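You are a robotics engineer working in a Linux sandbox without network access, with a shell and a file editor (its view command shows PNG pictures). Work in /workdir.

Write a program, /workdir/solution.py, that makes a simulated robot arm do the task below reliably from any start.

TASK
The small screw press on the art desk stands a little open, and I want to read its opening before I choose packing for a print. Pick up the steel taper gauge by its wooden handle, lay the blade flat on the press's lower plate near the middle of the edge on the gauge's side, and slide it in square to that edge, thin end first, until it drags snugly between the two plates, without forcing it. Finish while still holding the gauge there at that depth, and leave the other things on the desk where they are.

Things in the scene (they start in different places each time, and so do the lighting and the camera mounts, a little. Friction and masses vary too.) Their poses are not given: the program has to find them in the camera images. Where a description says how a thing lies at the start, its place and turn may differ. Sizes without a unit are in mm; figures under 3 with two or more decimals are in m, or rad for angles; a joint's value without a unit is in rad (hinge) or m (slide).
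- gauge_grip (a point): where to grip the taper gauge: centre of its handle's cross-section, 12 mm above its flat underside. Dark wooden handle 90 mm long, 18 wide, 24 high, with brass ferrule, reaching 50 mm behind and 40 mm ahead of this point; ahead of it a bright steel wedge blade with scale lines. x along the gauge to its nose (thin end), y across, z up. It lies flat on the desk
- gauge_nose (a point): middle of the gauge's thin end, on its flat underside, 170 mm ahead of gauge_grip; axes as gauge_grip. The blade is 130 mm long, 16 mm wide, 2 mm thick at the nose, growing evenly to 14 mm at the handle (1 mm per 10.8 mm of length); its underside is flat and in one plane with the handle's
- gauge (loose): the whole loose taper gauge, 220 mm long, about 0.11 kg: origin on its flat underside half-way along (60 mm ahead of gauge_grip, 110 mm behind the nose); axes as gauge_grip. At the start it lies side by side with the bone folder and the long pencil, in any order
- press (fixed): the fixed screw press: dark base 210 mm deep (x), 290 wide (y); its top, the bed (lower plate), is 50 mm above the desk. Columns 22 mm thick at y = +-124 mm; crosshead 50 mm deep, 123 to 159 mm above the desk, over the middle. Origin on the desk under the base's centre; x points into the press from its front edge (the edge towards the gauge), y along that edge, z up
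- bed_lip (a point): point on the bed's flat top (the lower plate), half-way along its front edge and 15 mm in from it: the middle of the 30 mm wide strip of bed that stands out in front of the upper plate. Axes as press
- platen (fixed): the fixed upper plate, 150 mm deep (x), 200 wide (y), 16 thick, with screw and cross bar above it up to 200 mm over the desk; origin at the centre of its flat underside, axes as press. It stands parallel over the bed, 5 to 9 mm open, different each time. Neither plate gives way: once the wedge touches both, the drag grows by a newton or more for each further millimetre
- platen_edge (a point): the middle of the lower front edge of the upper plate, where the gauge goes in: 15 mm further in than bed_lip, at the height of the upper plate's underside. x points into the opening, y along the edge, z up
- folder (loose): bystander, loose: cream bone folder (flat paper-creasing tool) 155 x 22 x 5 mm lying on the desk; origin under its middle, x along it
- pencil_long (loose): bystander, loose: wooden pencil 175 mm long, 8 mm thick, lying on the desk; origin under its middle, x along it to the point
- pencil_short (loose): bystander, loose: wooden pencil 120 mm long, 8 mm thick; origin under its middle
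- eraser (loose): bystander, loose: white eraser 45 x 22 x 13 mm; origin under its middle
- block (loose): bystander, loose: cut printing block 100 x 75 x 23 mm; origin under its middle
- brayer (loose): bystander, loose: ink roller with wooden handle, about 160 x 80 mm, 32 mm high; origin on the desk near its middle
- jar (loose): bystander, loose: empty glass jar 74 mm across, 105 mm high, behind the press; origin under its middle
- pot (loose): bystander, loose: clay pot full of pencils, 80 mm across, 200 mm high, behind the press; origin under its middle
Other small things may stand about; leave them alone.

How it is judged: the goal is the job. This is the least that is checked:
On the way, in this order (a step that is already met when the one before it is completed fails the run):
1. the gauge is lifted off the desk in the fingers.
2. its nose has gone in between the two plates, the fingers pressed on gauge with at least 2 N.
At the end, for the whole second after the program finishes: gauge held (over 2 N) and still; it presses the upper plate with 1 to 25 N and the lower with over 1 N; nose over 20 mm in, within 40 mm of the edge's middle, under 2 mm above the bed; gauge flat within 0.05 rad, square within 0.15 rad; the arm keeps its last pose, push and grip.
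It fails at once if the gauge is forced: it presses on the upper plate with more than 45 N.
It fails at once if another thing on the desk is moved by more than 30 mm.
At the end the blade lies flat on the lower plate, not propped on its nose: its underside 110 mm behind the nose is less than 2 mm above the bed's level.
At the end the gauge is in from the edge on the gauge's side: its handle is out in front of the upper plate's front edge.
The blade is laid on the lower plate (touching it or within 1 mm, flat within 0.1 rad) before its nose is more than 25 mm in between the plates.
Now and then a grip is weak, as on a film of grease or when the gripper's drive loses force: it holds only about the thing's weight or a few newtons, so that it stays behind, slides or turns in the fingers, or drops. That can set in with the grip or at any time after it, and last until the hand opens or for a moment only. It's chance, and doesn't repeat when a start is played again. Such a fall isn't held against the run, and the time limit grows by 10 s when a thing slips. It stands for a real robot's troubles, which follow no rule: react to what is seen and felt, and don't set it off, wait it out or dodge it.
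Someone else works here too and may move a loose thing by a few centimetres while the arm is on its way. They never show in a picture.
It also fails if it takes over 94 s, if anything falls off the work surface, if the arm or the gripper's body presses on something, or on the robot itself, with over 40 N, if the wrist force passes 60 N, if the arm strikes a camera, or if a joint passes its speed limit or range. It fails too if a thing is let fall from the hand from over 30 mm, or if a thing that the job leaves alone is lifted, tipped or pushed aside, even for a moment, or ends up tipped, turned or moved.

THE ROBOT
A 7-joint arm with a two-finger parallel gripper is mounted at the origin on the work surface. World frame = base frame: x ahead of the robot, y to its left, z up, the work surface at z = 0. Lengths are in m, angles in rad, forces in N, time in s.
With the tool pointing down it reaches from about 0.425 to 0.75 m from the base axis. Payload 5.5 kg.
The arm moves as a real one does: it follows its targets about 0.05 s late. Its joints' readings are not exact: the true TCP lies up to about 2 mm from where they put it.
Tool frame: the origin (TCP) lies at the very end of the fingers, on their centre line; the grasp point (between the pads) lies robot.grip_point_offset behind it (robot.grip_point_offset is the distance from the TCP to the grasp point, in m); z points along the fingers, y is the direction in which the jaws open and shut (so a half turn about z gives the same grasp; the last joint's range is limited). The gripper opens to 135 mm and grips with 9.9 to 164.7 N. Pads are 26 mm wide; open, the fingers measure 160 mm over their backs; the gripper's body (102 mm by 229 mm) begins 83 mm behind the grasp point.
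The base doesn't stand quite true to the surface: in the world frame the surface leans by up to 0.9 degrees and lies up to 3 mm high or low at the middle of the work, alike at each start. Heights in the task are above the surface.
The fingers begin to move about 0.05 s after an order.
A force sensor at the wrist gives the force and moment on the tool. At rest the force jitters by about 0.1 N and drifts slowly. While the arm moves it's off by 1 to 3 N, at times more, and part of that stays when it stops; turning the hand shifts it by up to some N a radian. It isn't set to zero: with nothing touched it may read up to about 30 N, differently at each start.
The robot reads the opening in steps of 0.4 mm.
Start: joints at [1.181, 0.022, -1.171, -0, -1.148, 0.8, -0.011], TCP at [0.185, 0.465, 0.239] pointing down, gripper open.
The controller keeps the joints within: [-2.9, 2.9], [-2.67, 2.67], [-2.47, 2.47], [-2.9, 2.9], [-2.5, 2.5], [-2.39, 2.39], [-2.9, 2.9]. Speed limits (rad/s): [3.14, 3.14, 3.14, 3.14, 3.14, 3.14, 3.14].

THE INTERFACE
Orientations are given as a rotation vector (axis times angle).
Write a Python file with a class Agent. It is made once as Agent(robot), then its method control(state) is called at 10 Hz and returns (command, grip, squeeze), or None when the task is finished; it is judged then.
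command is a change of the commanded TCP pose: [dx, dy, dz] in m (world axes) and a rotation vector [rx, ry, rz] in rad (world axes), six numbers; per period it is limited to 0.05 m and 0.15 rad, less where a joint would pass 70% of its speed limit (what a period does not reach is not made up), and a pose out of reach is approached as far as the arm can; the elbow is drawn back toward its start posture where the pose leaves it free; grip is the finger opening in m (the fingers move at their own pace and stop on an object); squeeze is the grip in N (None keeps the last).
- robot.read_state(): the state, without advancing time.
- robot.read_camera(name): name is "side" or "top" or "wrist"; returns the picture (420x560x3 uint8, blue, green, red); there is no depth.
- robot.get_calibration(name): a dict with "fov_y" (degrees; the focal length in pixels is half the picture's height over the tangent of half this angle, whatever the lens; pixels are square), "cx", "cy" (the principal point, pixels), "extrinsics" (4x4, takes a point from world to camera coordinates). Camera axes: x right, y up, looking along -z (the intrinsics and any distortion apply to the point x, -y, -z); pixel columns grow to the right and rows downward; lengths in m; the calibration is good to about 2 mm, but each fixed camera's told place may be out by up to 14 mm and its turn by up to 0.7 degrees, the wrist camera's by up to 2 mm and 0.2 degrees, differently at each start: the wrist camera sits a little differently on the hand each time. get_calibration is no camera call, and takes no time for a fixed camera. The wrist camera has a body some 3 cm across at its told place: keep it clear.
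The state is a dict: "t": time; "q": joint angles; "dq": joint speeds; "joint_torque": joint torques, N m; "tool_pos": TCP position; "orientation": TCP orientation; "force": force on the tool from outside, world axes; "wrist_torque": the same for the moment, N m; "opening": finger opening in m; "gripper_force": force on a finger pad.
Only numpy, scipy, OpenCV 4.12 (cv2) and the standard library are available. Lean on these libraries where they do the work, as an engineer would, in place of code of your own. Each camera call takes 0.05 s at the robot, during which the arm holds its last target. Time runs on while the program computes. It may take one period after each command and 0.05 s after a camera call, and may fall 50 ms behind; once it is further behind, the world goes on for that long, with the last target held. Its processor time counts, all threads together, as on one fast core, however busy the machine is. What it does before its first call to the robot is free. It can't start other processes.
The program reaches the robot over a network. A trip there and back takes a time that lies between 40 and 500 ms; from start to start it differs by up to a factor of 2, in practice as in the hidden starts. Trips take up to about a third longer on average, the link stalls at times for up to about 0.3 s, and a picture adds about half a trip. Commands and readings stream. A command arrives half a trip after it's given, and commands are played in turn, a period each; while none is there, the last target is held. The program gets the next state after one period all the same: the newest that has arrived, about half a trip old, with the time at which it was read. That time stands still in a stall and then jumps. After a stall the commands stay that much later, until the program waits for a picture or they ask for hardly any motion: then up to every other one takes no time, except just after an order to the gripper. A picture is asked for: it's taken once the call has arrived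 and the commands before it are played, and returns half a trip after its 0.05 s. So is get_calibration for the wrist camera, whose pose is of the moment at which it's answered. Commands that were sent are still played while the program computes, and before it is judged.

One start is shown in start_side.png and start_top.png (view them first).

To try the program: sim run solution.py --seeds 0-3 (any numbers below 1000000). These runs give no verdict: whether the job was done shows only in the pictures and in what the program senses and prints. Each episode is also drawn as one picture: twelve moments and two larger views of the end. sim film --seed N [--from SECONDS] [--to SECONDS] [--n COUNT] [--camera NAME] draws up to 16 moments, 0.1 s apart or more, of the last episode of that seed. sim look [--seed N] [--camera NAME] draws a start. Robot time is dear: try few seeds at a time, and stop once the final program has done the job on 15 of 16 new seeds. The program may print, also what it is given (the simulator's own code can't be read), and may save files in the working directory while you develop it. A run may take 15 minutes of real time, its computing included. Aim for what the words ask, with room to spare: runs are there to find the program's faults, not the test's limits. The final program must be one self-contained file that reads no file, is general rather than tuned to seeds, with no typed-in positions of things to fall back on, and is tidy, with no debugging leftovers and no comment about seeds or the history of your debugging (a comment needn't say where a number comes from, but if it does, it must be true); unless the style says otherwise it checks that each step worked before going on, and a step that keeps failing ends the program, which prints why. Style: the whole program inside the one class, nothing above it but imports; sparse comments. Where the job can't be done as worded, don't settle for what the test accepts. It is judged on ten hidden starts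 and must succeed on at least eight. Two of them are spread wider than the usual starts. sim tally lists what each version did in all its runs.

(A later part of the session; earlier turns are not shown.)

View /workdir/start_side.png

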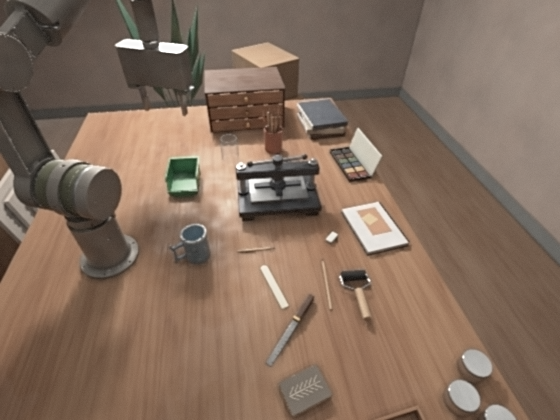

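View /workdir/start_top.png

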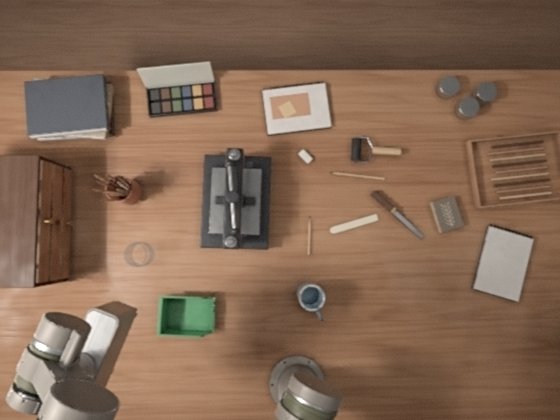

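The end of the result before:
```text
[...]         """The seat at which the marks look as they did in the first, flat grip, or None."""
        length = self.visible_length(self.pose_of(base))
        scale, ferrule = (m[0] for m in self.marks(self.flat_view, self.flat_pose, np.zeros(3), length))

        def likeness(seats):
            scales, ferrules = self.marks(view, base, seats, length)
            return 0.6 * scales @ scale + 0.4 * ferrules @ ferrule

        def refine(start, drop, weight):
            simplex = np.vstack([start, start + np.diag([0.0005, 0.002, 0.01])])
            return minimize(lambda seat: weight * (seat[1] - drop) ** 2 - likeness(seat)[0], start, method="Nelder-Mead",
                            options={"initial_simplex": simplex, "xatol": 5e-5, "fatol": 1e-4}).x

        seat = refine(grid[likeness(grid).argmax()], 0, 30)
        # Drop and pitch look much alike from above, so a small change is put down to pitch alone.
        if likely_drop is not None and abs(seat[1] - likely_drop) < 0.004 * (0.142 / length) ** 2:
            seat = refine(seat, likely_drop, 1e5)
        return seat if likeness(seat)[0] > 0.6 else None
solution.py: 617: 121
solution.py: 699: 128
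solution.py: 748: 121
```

```bash
cd /workdir && wc -l solution.py && sed -n 1,330p solution.py
```

```bash
cd /workdir && sed -n 330,760p solution.py
```

```text
755 solution.py
import cv2
import numpy as np
from scipy.ndimage import gaussian_filter1d, map_coordinates
from scipy.optimize import least_squares, minimize
from scipy.spatial.transform import Rotation


class Agent:
    """Slides the taper gauge into the press until it drags.

    A pose is (x, y, z, yaw, pitch) in the desk's frame, pitch positive nose down. The gauge's
    origin is on its underside, below the grip point. Its seat is (slide, drop, pitch) in the
    fingers, and its depth is how far its nose is past the upper plate's edge.
    """

    # The desk as the arm's base sees it, measured by touch.
    DESK_LEAN = (0.0022, 0.0087, 0.0)
    DESK_HEIGHT = 0.0075

    WORK_CENTRE = np.array([0.55, -0.05])
    DEAD_ZONE = 0.3  # the hand cannot head within this angle of straight outward
    FINGER_ROW, BODY_ROW = 245, 322  # where the gripper begins in the wrist picture

    BED, BED_EDGE, PLATEN_EDGE = 0.05, -0.105, -0.075
    NOSE, TAPER, PIVOT = 0.17, 12 / 130, 0.015
    GRASP_HEIGHT, CARRY_HEIGHT = 0.004, 0.062
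    ARRIVAL_HEIGHT = 0.1  # from here a gauge that tips nose down swings clear of the press's base
    CLEAR, LANDING, FIRST_CONTACT, DEEPEST = -0.05, -0.02, 0.025, 0.084
    FIRM, GENTLE = 90.0, 13.0  # in the gentle grip the gauge can turn, and so seats itself
    SNUG, TIGHT = 3.0, 9.3
    NOSE_STIFFNESS, DRAG_STIFFNESS = 3000.0, 7000.0

    def __init__(self, robot):
        cv2.setNumThreads(1)
        self.robot = robot
        self.desk = Rotation.from_rotvec(self.DESK_LEAN)
        self.grip, self.squeeze = 0.135, self.FIRM
        self.state = self.flat_view = None
        self.seat = np.zeros(3)
        self.readings, self.surveys, self.height_errors = [], [], []
        self.free_depth = self.FIRST_CONTACT
        self.script = self.run()

    def control(self, state):
        self.sense(state)
        try:
            command = next(self.script, None)
        except RuntimeError as reason:
            print(f"Giving up: {reason}")
            return None
        return None if command is None else (command, self.grip, self.squeeze)

    # The job

    def run(self):
        self.pose, self.turn = self.pose_of(self.hand), Rotation.from_matrix(self.hand[:3, :3])
        self.lens = self.robot.get_calibration("wrist")
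        self.mount = np.linalg.inv(self.hand) @ self.camera_pose(self.lens)
        yield from self.find_press()
        for _ in range(6):
            trouble = yield from self.pick()
            for stage in (self.lift, self.carry, self.lay, self.feed):
                trouble = trouble or (yield from stage())
            if not trouble:
                depth, (drag, lift) = self.depth_of(self.gauge), self.felt(3)[:, :2].mean(0)
                print(f"Snug {1000 * depth:.0f} mm in (drag {drag:.1f} N, lift {lift:.1f} N): "
                      f"the press is about {1000 * self.thickness(self.NOSE - depth):.1f} mm open.")
                return
            print(f"At {self.state['t']:.0f} s: {trouble}; taking the gauge afresh.")
            yield from self.let_go()
        raise RuntimeError(trouble)

    def find_press(self):
        top = self.top_view()
        presses, gauges = self.spot_press(top), self.spot_gauge(top, self.WORK_CENTRE, 0.4)
        if not presses or not gauges:
            raise RuntimeError("the top camera does not show both press and gauge")
        rough, self.gauge = presses[0], gauges[0]
        if (np.linalg.inv(self.matrix(rough)) @ self.matrix(self.gauge))[0, 3] > 0:
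            rough[3] += np.pi
        for ahead in (-0.175, -0.15, -0.2):
            yield from self.move(self.shifted(rough, ahead, 0.24))
            view = yield from self.look()
            self.press = self.fit_press(view, rough)
            if self.press is not None:
                self.surveys.append((view, self.gauge))
                return
        raise RuntimeError("the press's edges cannot be made out")

    def find_gauge(self):
        """Look for the gauge where it was last seen, then wherever the top camera suggests."""
        for ahead in (0.04, -0.08):
            if (yield from self.search(self.gauge, ahead)):
                return
        yield from self.move(np.r_[self.pose[:2], 0.25, self.pose[3], 0])
        yield from self.move(np.array([0.18, 0.46, 0.25, -2.0, 0]))
        for guess in self.spot_gauge(self.top_view(), self.WORK_CENTRE, 0.4)[:2]:
            yield from self.move(np.r_[guess[:2], 0.25, guess[3], 0])
            if (yield from self.search(guess, 0.04)):
                return
        raise RuntimeError("the gauge cannot be found lying on its flat side")

    def search(self, guess, ahead):
        above = self.shifted(guess * [1, 1, 0, 1, 0], ahead, 0.17)
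        yield from self.move(above)
        self.grip = 0.135
        view = yield from self.look()
        guesses = self.spot_gauge(view, above[:2], 0.2)
        guesses += [self.shifted(g, 0.21, 0) + [0, 0, 0, np.pi, 0] for g in guesses]
        if self.over_bed(guess):
            guesses.insert(0, guess)
        for guess in guesses:
            if self.over_bed(guess):
                guess = np.r_[guess[:2], self.BED - 0.02, guess[3], -0.15]
            gauge = self.fit_gauge(view, guess)
            if gauge is not None:
                self.gauge = gauge
                self.surveys.append((view, gauge))
                return True
        return False

    def hover(self):
        """Bring the open fingers just over the handle and measure the gauge from there."""
        for _ in range(3):
            on_press = self.over_bed(self.gauge)
            aim = np.r_[self.gauge[:2], on_press * self.BED + 0.048, self.gauge[3], 0]
            yield from self.move(aim)
            view = yield from self.look()
            gauge = self.fit_gauge(view, self.gauge)
            if gauge is None:
                return False
            if self.flat_view is not None:
                gauge = self.fit_height(view, gauge)
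            self.gauge = gauge
            if np.linalg.norm(gauge[:2] - aim[:2]) < 0.012:
                return True
        return False

    def pick(self):
        for _ in range(3):
            yield from self.find_gauge()
            self.grip = 0.05
            if (yield from self.hover()):
                break
        else:
            raise RuntimeError("the gauge cannot be measured from close by")
        grasp = self.shifted(self.gauge, 0, self.GRASP_HEIGHT)
        twist = self.twist_to_reach(self.gauge)
        grasp[3] += twist
        self.grip = 0.034 + 0.03 * abs(twist)
        self.squeeze = self.GENTLE if self.over_bed(self.gauge) else self.FIRM
        if twist:
            yield from self.move(np.r_[self.pose[:3], grasp[3], 0])
            yield from self.wait(3)
        yield from self.move(grasp, speed=0.06)
        view = yield from self.close_fingers()
        if not self.holding():
            return "the fingers missed the handle"
        if self.flat_view is None:
            flat = self.fit_gauge(view, self.pose * [1, 1, 0, 1, 0])
            if flat is None:
                return "the gauge is not lying between the fingers"
            self.flat_view, self.flat_pose = view, self.matrix(flat)
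            self.mounting = np.linalg.inv(self.hand) @ self.matrix(np.r_[flat[:3], self.pose_of(self.hand)[3], 0])
        lay_flat = self.gauge[2] == 0 and self.gauge[4] == 0
        trouble = self.read_seat(view, (self.hand @ self.mounting)[2, 3] if lay_flat else None)
        return trouble or (None if self.firm() else "the grip is weak")

    def close_fingers(self):
        """Grip, opening and gripping again if the force is not reached; gives the picture taken after."""
        opening = self.grip
        for _ in range(3):
            self.grip = opening
            yield from self.wait(4)
            self.grip = 0.0
            yield from self.wait(4)
            view = yield from self.look()
            if self.firm() or not self.holding():
                break
            print(f"At {self.state['t']:.0f} s: the fingers closed with only {self.state['gripper_force']:.0f} N.")
        return view

    def twist_to_reach(self, gauge):
        """The turn that the closing fingers must give a gauge that points into the dead zone."""
        heading = (gauge[3] - np.arctan2(gauge[1], gauge[0]) + np.pi) % (2 * np.pi) - np.pi
        if abs(heading) >= self.DEAD_ZONE:
            return 0.0
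        twists = [t for t in (self.DEAD_ZONE - heading, -self.DEAD_ZONE - heading) if abs(t) < 0.42]
        return min(twists, key=lambda t: sum(self.clutter(gauge + [0, 0, 0, t * u, 0]) for u in (0.5, 1)) + abs(t))

    def lift(self):
        if self.over_bed(self.gauge):
            yield from self.withdraw()
            return (yield from self.check_seat(self.firm))
        before = self.seat
        yield from self.move(self.pose + [0, 0, 0.016, 0, 0])
        trouble = yield from self.check_seat(self.firm)
        return trouble or ("the gauge slipped on lifting" if self.slipped(before) else None)

    def withdraw(self):
        """Level the gauge on the bed and draw it out, with a grip light enough to let it turn."""
        level = np.r_[self.gauge[:2], self.BED + 0.0005, self.gauge[3], 0]
        yield from self.move(self.hand_for(level), speed=0.04)
        yield from self.move(self.hand_for(self.shifted(level, min(-0.008 - self.depth_of(level), 0), 0)), speed=0.06)
        yield from self.move(self.hand_for(self.at(self.LANDING, self.CARRY_HEIGHT)), speed=0.06)
        self.squeeze = self.FIRM
        yield from self.wait(2)

    def carry(self):
        if not self.over_bed(self.gauge):
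            raised = np.r_[self.gauge[:2], self.CARRY_HEIGHT, self.gauge[3], 0]
            yield from self.move(self.hand_for(raised), guard=self.firm)
            return (yield from self.present(self.ARRIVAL_HEIGHT, 0.25, self.firm))
        return None

    def present(self, height, speed, guard):
        """Hold the gauge level and square with its nose over the bed, making up for any small slip."""
        goal = self.at(self.LANDING, height)
        for _ in range(3):
            before = self.seat
            yield from self.move(self.hand_for(goal), speed, guard, swing_wide=True)
            trouble = yield from self.check_seat(self.holding)
            if trouble:
                return trouble
            arrived = np.linalg.norm(self.gauge[:2] - goal[:2]) < 0.008 and abs(self.depth() - self.LANDING) < 0.008
            if abs(self.seat[0]) > 0.012 or self.seat[1] > 0.008 or abs(self.seat[2]) > 0.25:
                return "the gauge slipped far in the fingers"
            if arrived and not self.slipped(before):
                return None
            if not guard():
                return "the grip is weak"
        return "the gauge keeps turning in the fingers"

    def lay(self):
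        """Lower the blade until it touches the bed, and start it sliding at that height."""
        for _ in range(2):
            trouble = yield from self.present(self.BED + 0.003, 0.07, self.holding)
            if trouble:
                return trouble
            start = self.hand_for(self.at(self.LANDING, self.BED))
            self.level = yield from self.touch_down(start)
            if self.level is None:
                # In a weak grip the bed tips the gauge up unfelt; the blade can still be slid in.
                before = self.seat
                trouble = yield from self.check_seat(self.holding)
                if trouble or self.seat[2] > before[2] - 0.008:
                    return trouble or "the blade did not meet the bed"
                start = self.hand_for(self.at(self.LANDING, self.BED))
                self.level = start[2]
            if abs(self.level - start[2]) < 0.0012:
                break
        # Easing off first frees the joints, which stick while the arm bears on something.
        start[2] = self.level + 0.0012 - np.median(self.height_errors)
        yield from self.move(start)
        yield from self.wait(3)
        for _ in range(20):
            yield self.step(self.along(0.0006, -0.0012 / 20))
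        return None

    def touch_down(self, expected):
        """The hand's height at which the nose meets the bed, or None if nothing is felt."""
        yield from self.move(expected + [0, 0, 0.003, 0, 0])
        yield from self.wait(4)
        self.zero = np.mean(self.readings[-3:], axis=0)
        while self.pose[2] > expected[2] - 0.005:
            _, lift, moment, height = self.felt(2).T
            if np.all((moment < -0.1) & (lift > 0.2) | (lift > 2)):
                return np.mean(height + np.clip(lift, 0, 4) / self.NOSE_STIFFNESS)
            yield self.step(self.pose - [0, 0, 0.00015 * self.fresh, 0, 0])
        return None

    def feed(self):
        """Slide the gauge in by stretches, checking after each, until it drags snugly."""
        pinch, start = 0.0, self.hand[:3, 3]
        yield from self.push(self.FIRST_CONTACT, 0.008, 2.0)
        if self.firm():
            self.squeeze = self.GENTLE
        yield from self.push(self.free_depth, 0.008, 2.0)
        for _ in range(25):
            before, last_pinch = self.seat, pinch
            trouble = self.read_slide((yield from self.look()))
            if trouble:
                return trouble
            yield from self.wait(2)
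            drag, lift = self.felt(3)[:, :2].mean(0)
            pinch = self.pinch(drag, lift)
            travel, start = (self.hand[:3, 3] - start) @ self.matrix(self.press)[:3, 0], self.hand[:3, 3]
            slid, snug = self.seat[0] < before[0] - 0.0008, pinch > self.SNUG
            if (slid or snug) and self.depth() < self.FIRST_CONTACT - 0.002:
                return "the nose caught on its way in"
            if slid and not snug or snug and not self.firm():
                print(f"At {self.state['t']:.0f} s: the grip gave way on the wedged gauge; gripping it again.")
                trouble = yield from self.regrip()
                if trouble:
                    return trouble
                pinch = 0.0
                yield from self.creep()
            elif drag - 0.17 * lift > self.TIGHT or snug and not -0.001 < self.hand[2, 3] - self.level < 0.002:
                # Too tight, or held off level: draw it back a little and try again.
                yield from self.move(self.along(-0.006), speed=0.01)
                yield from self.wait(8)
                yield from self.creep()
            elif snug:
                return None
            elif self.depth() > self.DEEPEST - 0.001:
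                return "the gauge met nothing within the press's range"
            elif pinch > 0.8 and travel > 0.005 and pinch < last_pinch + 0.4 and last_pinch > 0.8:
                # A drag that does not grow with depth is the sensor's drift.
                self.zero[:3] -= pinch * self.matrix(self.press)[:3, 0]
                pinch = 0.0
            elif pinch > 1.7:
                yield from self.move(self.along((self.SNUG + 1.3 - pinch) / self.DRAG_STIFFNESS), speed=0.002)
            elif pinch > 0.8:
                yield from self.creep()
            else:
                self.free_depth = max(self.free_depth, self.depth() - 0.008)
                yield from self.push(self.depth() + (0.02 if self.firm() else 0.01), 0.0022, 1.2)
        return "the drag does not settle"

    @staticmethod
    def pinch(drag, lift):
        """The part of the drag that bearing on one plate alone cannot explain."""
        return drag - 0.35 * abs(lift)

    def creep(self):
        yield from self.push(self.depth() + 0.007, 0.001, 2.0)

    def push(self, depth, speed, enough):
        """Advance to a depth or a pinch, trimming the height so that the blade rides lightly on the bed."""
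        while self.depth() < min(depth, self.DEEPEST) and self.holding():
```

```text
        while self.depth() < min(depth, self.DEEPEST) and self.holding():
            drag, lift, _, height = self.felt(2).T
            if self.pinch(drag, lift).min() > enough:
                return
            trim = 0.025 * (self.level - height.mean()) + 0.7e-5 * (lift.mean() - 0.3)
            ahead = 0.1 * speed * (0.5 if lift.mean() < -1 else 1)  # the upper plate is touched: nearly there
            yield self.step(self.along(ahead * self.fresh, trim * self.fresh))

    def regrip(self):
        """Take the handle again while the plates hold the blade."""
        self.grip, self.squeeze = 0.032, self.GENTLE
        yield from self.wait(4)
        yield from self.move(self.along(self.seat[0] - 0.002))
        yield from self.move(self.along(0.002), speed=0.006)
        yield from self.wait(9)
        self.zero, self.level = np.mean(self.readings[-3:], axis=0), self.hand[2, 3]
        return self.read_slide((yield from self.close_fingers()))

    def let_go(self):
        """Open the fingers where the gauge is supported, and rise clear of it."""
        if self.holding() and self.pose[2] > 0.012 and self.depth_in_slot(self.gauge) < 0.012:
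            if self.depth_of(self.gauge) > self.CLEAR + 0.005:
                yield from self.move(self.along(self.CLEAR - self.depth_of(self.gauge)), speed=0.05)
                yield from self.check_seat(self.holding)
            yield from self.set_down()
        self.grip = 0.036
        yield from self.wait(4)
        yield from self.move(self.pose + [0, 0, 0.05, 0, 0])

    def set_down(self):
        """Lower the handle about the nose onto the clearest patch of desk."""
        nose = self.shifted(self.gauge, self.NOSE, 0)
        options = {turn: self.shifted(np.r_[nose[:2], 0, nose[3] + turn, 0], -self.NOSE, 0)
                   for turn in np.linspace(-0.6, 0.6, 9)}

        def cost(turn):
            spot = options[turn]
            awkward = not 0.41 < np.hypot(*spot[:2]) < 0.76 or self.in_press(spot)[0] > self.BED_EDGE - 0.06
            return self.clutter(spot) + abs(turn) + 100 * awkward

        spot = options[min(options, key=cost)]
        self.squeeze = self.GENTLE
        if abs(spot[3] - nose[3]) > 0.01:
            swung = np.r_[spot[:2], self.pose[2], spot[3], 0]
            yield from self.move(self.shifted(swung, self.NOSE * (1 - np.cos(self.gauge[4])), 0), speed=0.12)
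        yield from self.move(spot + [0, 0, 0.011 + np.clip(self.seat[1], 0, 0.02), 0, 0], speed=0.08)
        self.gauge = spot

    # The gauge in the hand

    def holding(self):
        return 0.013 < self.state["opening"] < 0.023

    def firm(self):
        return self.holding() and self.state["gripper_force"] > 0.75 * self.squeeze

    def check_seat(self, gripping):
        trouble = self.read_seat((yield from self.look()), self.seat[1])
        return trouble or (None if gripping() else "the grip is weak")

    def read_seat(self, view, likely_drop):
        """Update the seat and the gauge's pose from a picture; names the trouble, if any."""
        base = self.last_held @ self.mounting
        self.gauge = self.pose_of(base)
        if not self.holding():
            return "the gauge fell out of the fingers"
        grid = np.mgrid[-0.022:0.016:0.0008, 0:1, -0.15:0.6:0.015].reshape(3, -1).T
        seat = self.match_marks(view, base, grid, likely_drop)
        if seat is None:
            return "the gauge's scale cannot be seen in the hand"
        self.seat, self.gauge = seat, self.pose_of(base @ self.seat_matrix(seat))
        return None

    def read_slide(self, view):
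        """As read_seat, between the plates: too little of the scale shows to trust more than the slide."""
        before = self.seat
        trouble = self.read_seat(view, before[1])
        slide, drop, pitch = self.seat - before
        if trouble or max(abs(drop), abs(drop + 0.75 * self.visible_length(self.gauge) * pitch)) > 0.0022:
            return trouble or "the gauge sagged in the fingers"
        self.seat = before + [slide, 0, 0]
        return None

    def slipped(self, before):
        slide, drop, pitch = self.seat - before
        return abs(slide) > 0.0015 or abs(drop + self.NOSE * pitch) > 0.003

    def seat_matrix(self, seat):
        return self.matrix([seat[0], 0, self.PIVOT - seat[1], 0, seat[2]]) @ self.matrix([0, 0, -self.PIVOT, 0, 0])

    def hand_for(self, gauge):
        return self.pose_of(self.matrix(gauge) @ np.linalg.inv(self.mounting @ self.seat_matrix(self.seat)))

    def depth(self):
        """The depth that the commands so far give the held gauge."""
        return self.depth_of(self.pose_of(self.matrix(self.pose) @ self.mounting @ self.seat_matrix(self.seat)))

    # Geometry

    @staticmethod
    def matrix(pose):
        matrix = np.eye(4)
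        matrix[:3, :3], matrix[:3, 3] = Rotation.from_euler("ZY", pose[3:]).as_matrix(), pose[:3]
        return matrix

    @staticmethod
    def pose_of(matrix):
        return np.r_[matrix[:3, 3], np.arctan2(matrix[1, 0], matrix[0, 0]), -np.arcsin(matrix[2, 0])]

    @staticmethod
    def apply(matrix, points):
        return points @ matrix[:3, :3].T + matrix[:3, 3]

    def shifted(self, pose, ahead, up):
        return np.r_[self.apply(self.matrix(pose), np.array([ahead, 0, up])), pose[3:]]

    def at(self, depth, height):
        return self.shifted(self.press, self.PLATEN_EDGE + depth - self.NOSE, height)

    def along(self, ahead, up=0.0):
        return self.pose + [ahead * np.cos(self.press[3]), ahead * np.sin(self.press[3]), up, 0, 0]

    def in_press(self, pose):
        return self.apply(np.linalg.inv(self.matrix(self.press)), pose[:3])

    def depth_of(self, gauge):
        return self.in_press(self.shifted(gauge, self.NOSE, 0))[0] - self.PLATEN_EDGE

    def over_bed(self, gauge):
        x, y, _ = self.in_press(self.shifted(gauge, self.NOSE, 0))
        return x > self.BED_EDGE + 0.003 and abs(y) < 0.145

    def depth_in_slot(self, gauge):
        return max(self.depth_of(gauge), 0) if self.over_bed(gauge) else 0

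    # Motion and touch

    def sense(self, state):
        self.fresh = self.state is None or state["t"] > self.state["t"]
        self.state, to_desk = state, self.desk.inv()
        upright = to_desk * Rotation.from_rotvec(state["orientation"]) * Rotation.from_euler("x", np.pi)
        self.hand = np.eye(4)
        self.hand[:3, :3] = upright.as_matrix()
        self.hand[:3, 3] = to_desk.apply(np.subtract(state["tool_pos"], [0, 0, self.DESK_HEIGHT]))
        if self.holding():
            self.last_held = self.hand
        if self.fresh:
            self.readings.append(np.r_[to_desk.apply(state["force"]), to_desk.apply(state["wrist_torque"]),
                                       self.hand[2, 3]])

    def felt(self, count):
        """The last readings as rows of (drag, lift, pitching moment, hand height)."""
        readings = np.array(self.readings[-count:])
        load, axes = readings - self.zero, self.matrix(self.press)[:3, :3]
        return np.c_[-load[:, :3] @ axes[:, 0], load[:, 2], load[:, 3:6] @ axes[:, 1], readings[:, 6]]

    def step(self, pose):
        turn = Rotation.from_euler("ZY", pose[3:])
        command = np.r_[self.desk.apply(pose[:3] - self.pose[:3]),
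                        self.desk.apply((turn * self.turn.inv()).as_rotvec())]
        self.pose, self.turn = pose, turn
        return command

    def wait(self, periods):
        for _ in range(periods):
            yield np.zeros(6)

    def move(self, pose, speed=0.3, guard=None, swing_wide=False):
        """Move smoothly around the base, turning the hand the way its last joint allows."""
        def polar(pose):
            azimuth = np.arctan2(pose[1], pose[0])
            heading = np.clip((pose[3] - azimuth) % (2 * np.pi), self.DEAD_ZONE, 2 * np.pi - self.DEAD_ZONE)
            return np.array([np.hypot(pose[0], pose[1]), azimuth, pose[2], heading, pose[4]])

        start, change = polar(self.pose), polar(pose) - polar(self.pose)
        bulge = 0.0
        if swing_wide and abs(change[3]) > 0.5:
            # The nose must not sweep over the things that stand near the arm's base.
            u = np.linspace(0.2, 0.8, 13)
            nose = abs(start[0] + change[0] * u + self.NOSE * np.exp(1j * (start[3] + change[3] * u)))
            bulge = np.clip(np.max((0.39 - nose) / np.sin(np.pi * u)), 0, 0.15)
        length = np.linalg.norm(change[:3] * [1, start[0], 1]) + 2 * bulge
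        angle = max(abs(change[3]), abs(change[3] + change[1]), 2.5 * abs(change[4]))
        periods = int(np.ceil(15 * max(length / speed, 1.6 * np.sqrt(length), angle / 1.3, 0.05)))
        for u in np.arange(1, periods + 1) / periods:
            if guard and not guard():
                return
            u = u * u * (3 - 2 * u)
            radius, azimuth, z, heading, pitch = start + change * u
            radius += bulge * np.sin(np.pi * u)
            yield self.step(np.array([radius * np.cos(azimuth), radius * np.sin(azimuth), z, azimuth + heading, pitch]))

    # Pictures

    def camera_pose(self, lens):
        desk = np.eye(4)
        desk[:3, :3], desk[2, 3] = self.desk.as_matrix(), self.DESK_HEIGHT
        return np.linalg.inv(lens["extrinsics"] @ desk)

    def top_view(self):
        lens = self.robot.get_calibration("top")
        return self.make_view(self.robot.read_camera("top"), lens, self.camera_pose(lens))

    def look(self):
        yield from self.wait(2)
        image = self.robot.read_camera("wrist")
        self.sense(self.robot.read_state())
        turn = Rotation.from_matrix(self.hand[:3, :3])
        if np.linalg.norm(self.hand[:3, 3] - self.pose[:3]) > 0.012 or (turn * self.turn.inv()).magnitude() > 0.04:
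            self.pose, self.turn = self.pose_of(self.hand), turn
        self.height_errors.append(self.hand[2, 3] - self.pose[2])
        return self.make_view(image, self.lens, self.hand @ self.mount, self.BODY_ROW)

    def make_view(self, image, lens, camera, rows=None):
        """Feature maps of a picture, with the matrix that projects desk points into it."""
        focal = image.shape[0] / 2 / np.tan(np.radians(lens["fov_y"]) / 2)
        inner = np.array([[focal, 0, -lens["cx"]], [0, -focal, -lens["cy"]], [0, 0, -1]])
        blue, green, red = cv2.split(cv2.GaussianBlur(image[:rows].astype(np.float32), (0, 0), 0.6))
        total = blue + green + red + 15
        dark = -np.log(total)
        wood_tint = np.percentile((blue / (red + 1))[::4, ::4], 25)
        streaks = cv2.blur(dark, (7, 1))
        lines = cv2.GaussianBlur(streaks, (1, 0), 0, sigmaY=0.8) - cv2.GaussianBlur(streaks, (1, 0), 0, sigmaY=3)
        shading = cv2.GaussianBlur(dark[:self.FINGER_ROW], (0, 0), 1.5)
        return {"projection": inner @ np.linalg.inv(camera)[:3], "dark": dark, "black": -green,
                "warm": (red - blue) / total, "wood": wood_tint * red - blue, "yellow": green - blue,
                "lines": np.clip(lines, -0.1, 0.1),
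                "busy": cv2.Sobel(shading, -1, 1, 0) ** 2 + cv2.Sobel(shading, -1, 0, 1) ** 2}

    def project(self, view, points):
        pixels = self.apply(view["projection"], points)
        return pixels[..., :2] / pixels[..., 2:]

    def sample(self, view, feature, points):
        """A feature's values at points in the desk's frame; nan where they are out of sight."""
        pixels = self.project(view, points)
        return map_coordinates(view[feature], [pixels[..., 1], pixels[..., 0]], order=1, cval=np.nan)

    def clutter(self, gauge):
        """How much the survey pictures show on the desk under and around a gauge at this pose."""
        footprint = np.mgrid[-0.055:0.18:0.003, -0.02:0.021:0.004, 0:1].reshape(3, -1).T
        points = self.apply(self.matrix(gauge * [1, 1, 0, 1, 0]), footprint)
        busy = np.full(len(points), 0.05)
        for view, lying in self.surveys:
            x, y, _ = self.apply(np.linalg.inv(self.matrix(lying)), points).T
            seen = np.where((abs(x - 0.06) < 0.12) & (abs(y) < 0.021), 0, self.sample(view, "busy", points))
            busy = np.where(np.isnan(seen), busy, seen)
        return 100 * np.minimum(busy, 0.3).mean()

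    def scan(self, view, centre, reach, extent, height, cell, score):
        """Places and headings at which a pattern of boxes fits a level plane, as (score, pose), best first."""
        size, margin = round(2 * (reach + extent) / cell), round(extent / cell)
        stack = np.dstack([view["warm"], view["dark"], np.ones_like(view["dark"])])
        peaks = []
        for yaw in np.linspace(0, np.pi, 48, endpoint=False):
            plane = self.matrix([*centre, height, yaw, 0]) @ np.array(
                [[cell, 0, -reach - extent], [0, cell, -reach - extent], [0, 0, 0], [0, 0, 1]])
            flat = cv2.warpPerspective(stack, view["projection"] @ plane, (size, size),
                                       flags=cv2.INTER_LINEAR | cv2.WARP_INVERSE_MAP)
            means = {}

            def box(x, y, length, width):
                """Mean warmth, darkness and visibility in a box at this offset from each place."""
                if (length, width) not in means:
                    kernel = (round(length / cell) | 1, round(width / cell) | 1)
                    means[length, width] = np.array(cv2.split(cv2.blur(flat, kernel)))
                row, column = margin + round(y / cell), margin + round(x / cell)
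                return means[length, width][:, row:row + size - 2 * margin, column:column + size - 2 * margin]

            for turn, values in score(box):
                _, peak, _, (column, row) = cv2.minMaxLoc(values)
                peaks.append((peak, np.r_[(plane @ [column + margin, row + margin, 1])[:2], 0, yaw + turn, 0]))
        distinct = []
        for peak, pose in sorted(peaks, key=lambda p: -p[0]):
            if all(np.linalg.norm(pose[:2] - other[:2]) > 0.04 for _, other in distinct):
                distinct.append((peak, pose))
        return distinct

    def spot_press(self, view):
        """Rough poses of the press: a grey slab with a dark rim, on warm wood."""
        def score(box):
            warm, _, seen = box(0, 0, 0.2, 0.28)
            around = sum(box(side * 0.125, 0, 0.02, 0.26) + box(0, side * 0.17, 0.18, 0.02) for side in (-1, 1)) / 4
            rim_over_plate = sum(box(side * 0.09, 0, 0.02, 0.26) - box(side * 0.052, 0, 0.03, 0.18)
                                 for side in (-1, 1)) / 2
            yield 0.0, (around[0] - warm + 0.1 * np.clip(rim_over_plate[1], -0.5, 0.5)) * (seen > 0.99)

        return [pose for peak, pose in self.scan(view, self.WORK_CENTRE, 0.48, 0.19, 0.055, 0.005, score) if peak > 0.08]

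    def spot_gauge(self, view, centre, reach):
        """Rough poses of the gauge: a grey bar in line with a dark one."""
        def score(box):
            grey, dark = {}, {}
            for x in (-0.085, -0.045, 0.0, 0.045, 0.085):
                mid, left, right = (box(x, y, 0.04, 0.008) for y in (0, -0.018, 0.018))
                seen = left[2] + mid[2] + right[2] > 2.97
                grey[x] = (np.minimum(left[0], right[0]) - mid[0]) * seen
                dark[x] = (mid[1] - (left[1] + right[1]) / 2) * seen
            for sign in (1, -1):
                blade = [grey[sign * x] for x in (0.0, 0.045, 0.085)]
                steel = (np.minimum.reduce(blade) + sum(blade) / 3) / 2
                handle = sum(0.1 * np.minimum(dark[-sign * x], 0.3) - 0.25 * np.maximum(grey[-sign * x] - 0.06, 0)
                             for x in (0.045, 0.085))
                yield (1 - sign) * np.pi / 2, steel + np.minimum(handle, steel)

        found = self.scan(view, centre, reach, 0.11, 0.012, 0.003, score)[:3]
        return [self.shifted(pose, -0.06, 0) for peak, pose in found if peak > 0.05]

    def fit_edges(self, view, edges, guess, reaches):
        """Fit a model to the picture; gives its parameters and the share of each edge that was found.

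        edges(p) gives a pose and its lines: (feature, least step, start, end, way the feature rises).
        """
        def points(p):
            pose, lines = edges(p)
            return self.apply(self.matrix(pose), np.array([np.linspace(line[2], line[3], 16) for line in lines]))

        def misfit(p):
            return ((self.project(view, points(p)) - hits) * normals).sum(-1)

        p = guess = np.array(guess, float)
        for reach in reaches:
            offsets = np.arange(-reach - 0.002, reach + 0.002, 0.0002)
            pose, lines = edges(p)
            hits, normals, found = [], [], []
            for (feature, step, _, _, rise), line in zip(lines, points(p)):
                rise = self.matrix(pose)[:3, :3] @ rise
                profiles = self.sample(view, feature, line[:, None] + offsets[:, None] * rise)
                slopes = np.nan_to_num(gaussian_filter1d(profiles, 3, order=1), nan=-1)
                hits.append(self.project(view, line + offsets[slopes.argmax(1), None] * rise))
                found.append(slopes.max(1) > step / 20)
                along = np.diff(self.project(view, line[[0, -1]]), axis=0)
                normals.append(along[:, ::-1] * [1, -1] / np.linalg.norm(along))
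            found = np.array(found)
            p = least_squares(lambda p: np.r_[misfit(p)[found], p - guess], p, loss="cauchy",
                              f_scale=max(0.5, 150 * reach), max_nfev=12).x
        return p, (found & (abs(misfit(p)) < 2.5)).mean(1)

    def fit_press(self, view, rough):
        """The press's pose from the outlines of its two plates, or None."""
        def edges(p, count=6):
            x, y, yaw, bevel, top = p
            lines = []
            for feature, step, front, half, z in (("warm", 0.04, self.BED_EDGE + bevel, 0.145 - bevel, self.BED),
                                                  ("black", 8, self.PLATEN_EDGE, 0.1, top)):
                lines.append((feature, step, (front, 0.01 - half, z), (front, half - 0.01, z), (-1, 0, 0)))
                lines += [(feature, step, (front + 0.004, side * half, z), (-0.04, side * half, z), (0, side, 0))
                          for side in (-1, 1)]
            return np.array([x, y, 0, yaw, 0]), lines[:count]

        p, _ = self.fit_edges(view, lambda p: edges(p, 3), [*rough[[0, 1, 3]], 0.002, 0.073], (0.035, 0.012))
        p, found = self.fit_edges(view, edges, p, (0.005, 0.003))
        return edges(p)[0] if found[0] > 0.5 and found.mean() > 0.5 and abs(p[3]) < 0.008 else None

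    def visible_length(self, gauge):
        return np.clip(self.NOSE - self.depth_in_slot(gauge) - 0.008, 0.08, 0.142)

    def fit_gauge(self, view, rough):
        """The gauge's pose at the given height and pitch, from its blade's sides and its ferrule, or None."""
        end = self.visible_length(rough)
        lines = [("wood", 8, (0.048, side * 0.008, 0.013), (end, side * 0.008, self.thickness(end)), (0, side, 0))
                 for side in (-1, 1)]
        lines.append(("yellow", 10, (0.032, -0.006, 0.024), (0.032, 0.006, 0.024), (1, 0, 0)))

        def edges(p):
            return np.array([p[0], p[1], rough[2], p[2], rough[4]]), lines

        p, found = self.fit_edges(view, edges, rough[[0, 1, 3]], (0.012, 0.005, 0.003))
        gauge = edges(p)[0]
        spots = np.array([[(x, y, z) for y in (-0.004, 0, 0.004)] for x, z in ((0.024, 0.024), (0.036, 0.024), (0.056, 0.012))])
        handle, ferrule, blade = self.sample(view, "yellow", self.apply(self.matrix(gauge), spots)).mean(1)
        return gauge if found.min() > 0.5 and ferrule > np.fmax(handle, blade) + 10 else None

    def fit_height(self, view, gauge):
        """The pose of a gauge that may have come to rest on the press or on some other thing."""
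        base = self.matrix(gauge)
        grid = np.mgrid[-0.012:0.012:0.0008, -0.026:0.026:0.0015, -0.2:0.21:0.1].reshape(3, -1).T
        seat = self.match_marks(view, base, grid, None)
        if seat is not None:
            gauge = self.pose_of(base @ self.seat_matrix(seat))
        if self.over_bed(gauge):
            # It leans on the bed's edge, no more steeply than the widest opening lets it.
            overhang, depth = self.BED_EDGE - self.in_press(gauge)[0], self.depth_in_slot(gauge)
            play = max(0.009 - self.thickness(self.NOSE - depth), 0) / 0.03 if depth else 1
            gauge[2] = np.clip(gauge[2], max(self.BED - play * overhang, 0.01), self.BED)
            gauge[4] = np.arctan2(gauge[2] - self.BED, overhang)
        elif gauge[2] < 0.004 and abs(gauge[4]) < 0.03:
            gauge[[2, 4]] = 0
        else:
            gauge[2] = max(gauge[2], 0.001)
        return gauge

    def thickness(self, x):
        return 0.002 + (self.NOSE - x) * self.TAPER

    def marks(self, view, base, seats, length):
        """Profiles of the scale and the ferrule, were the gauge displaced from base by each seat."""
        slide, drop, pitch = np.atleast_2d(seats).T[:, :, None]
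        blade, ferrule = np.arange(0.048, length, 0.0005), np.arange(0.02, 0.046, 0.0005)
        for feature, x, z in (("lines", blade, self.thickness(blade)), ("yellow", ferrule, 0.024)):
            z = z - self.PIVOT
            points = np.stack(np.broadcast_arrays(slide + x * np.cos(pitch) + z * np.sin(pitch), 0.003,
                                                  self.PIVOT - drop + z * np.cos(pitch) - x * np.sin(pitch)), -1)
            profiles = np.nan_to_num(self.sample(view, feature, self.apply(base, points)))
            profiles -= profiles.mean(1, keepdims=True)
            yield profiles / (np.linalg.norm(profiles, axis=1, keepdims=True) + 1e-6)

    def match_marks(self, view, base, grid, likely_drop):
        """The seat at which the marks look as they did in the first, flat grip, or None."""
        length = self.visible_length(self.pose_of(base))
        scale, ferrule = (m[0] for m in self.marks(self.flat_view, self.flat_pose, np.zeros(3), length))

        def likeness(seats):
            scales, ferrules = self.marks(view, base, seats, length)
            return 0.6 * scales @ scale + 0.4 * ferrules @ ferrule

        def refine(start, drop, weight):
            simplex = np.vstack([start, start + np.diag([0.0005, 0.002, 0.01])])
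            return minimize(lambda seat: weight * (seat[1] - drop) ** 2 - likeness(seat)[0], start, method="Nelder-Mead",
                            options={"initial_simplex": simplex, "xatol": 5e-5, "fatol": 1e-4}).x

        seat = refine(grid[likeness(grid).argmax()], 0, 30)
        # Drop and pitch look much alike from above, so a small change is put down to pitch alone.
        if likely_drop is not None and abs(seat[1] - likely_drop) < 0.004 * (0.142 / length) ** 2:
            seat = refine(seat, likely_drop, 1e5)
        return seat if likeness(seat)[0] > 0.6 else None
```

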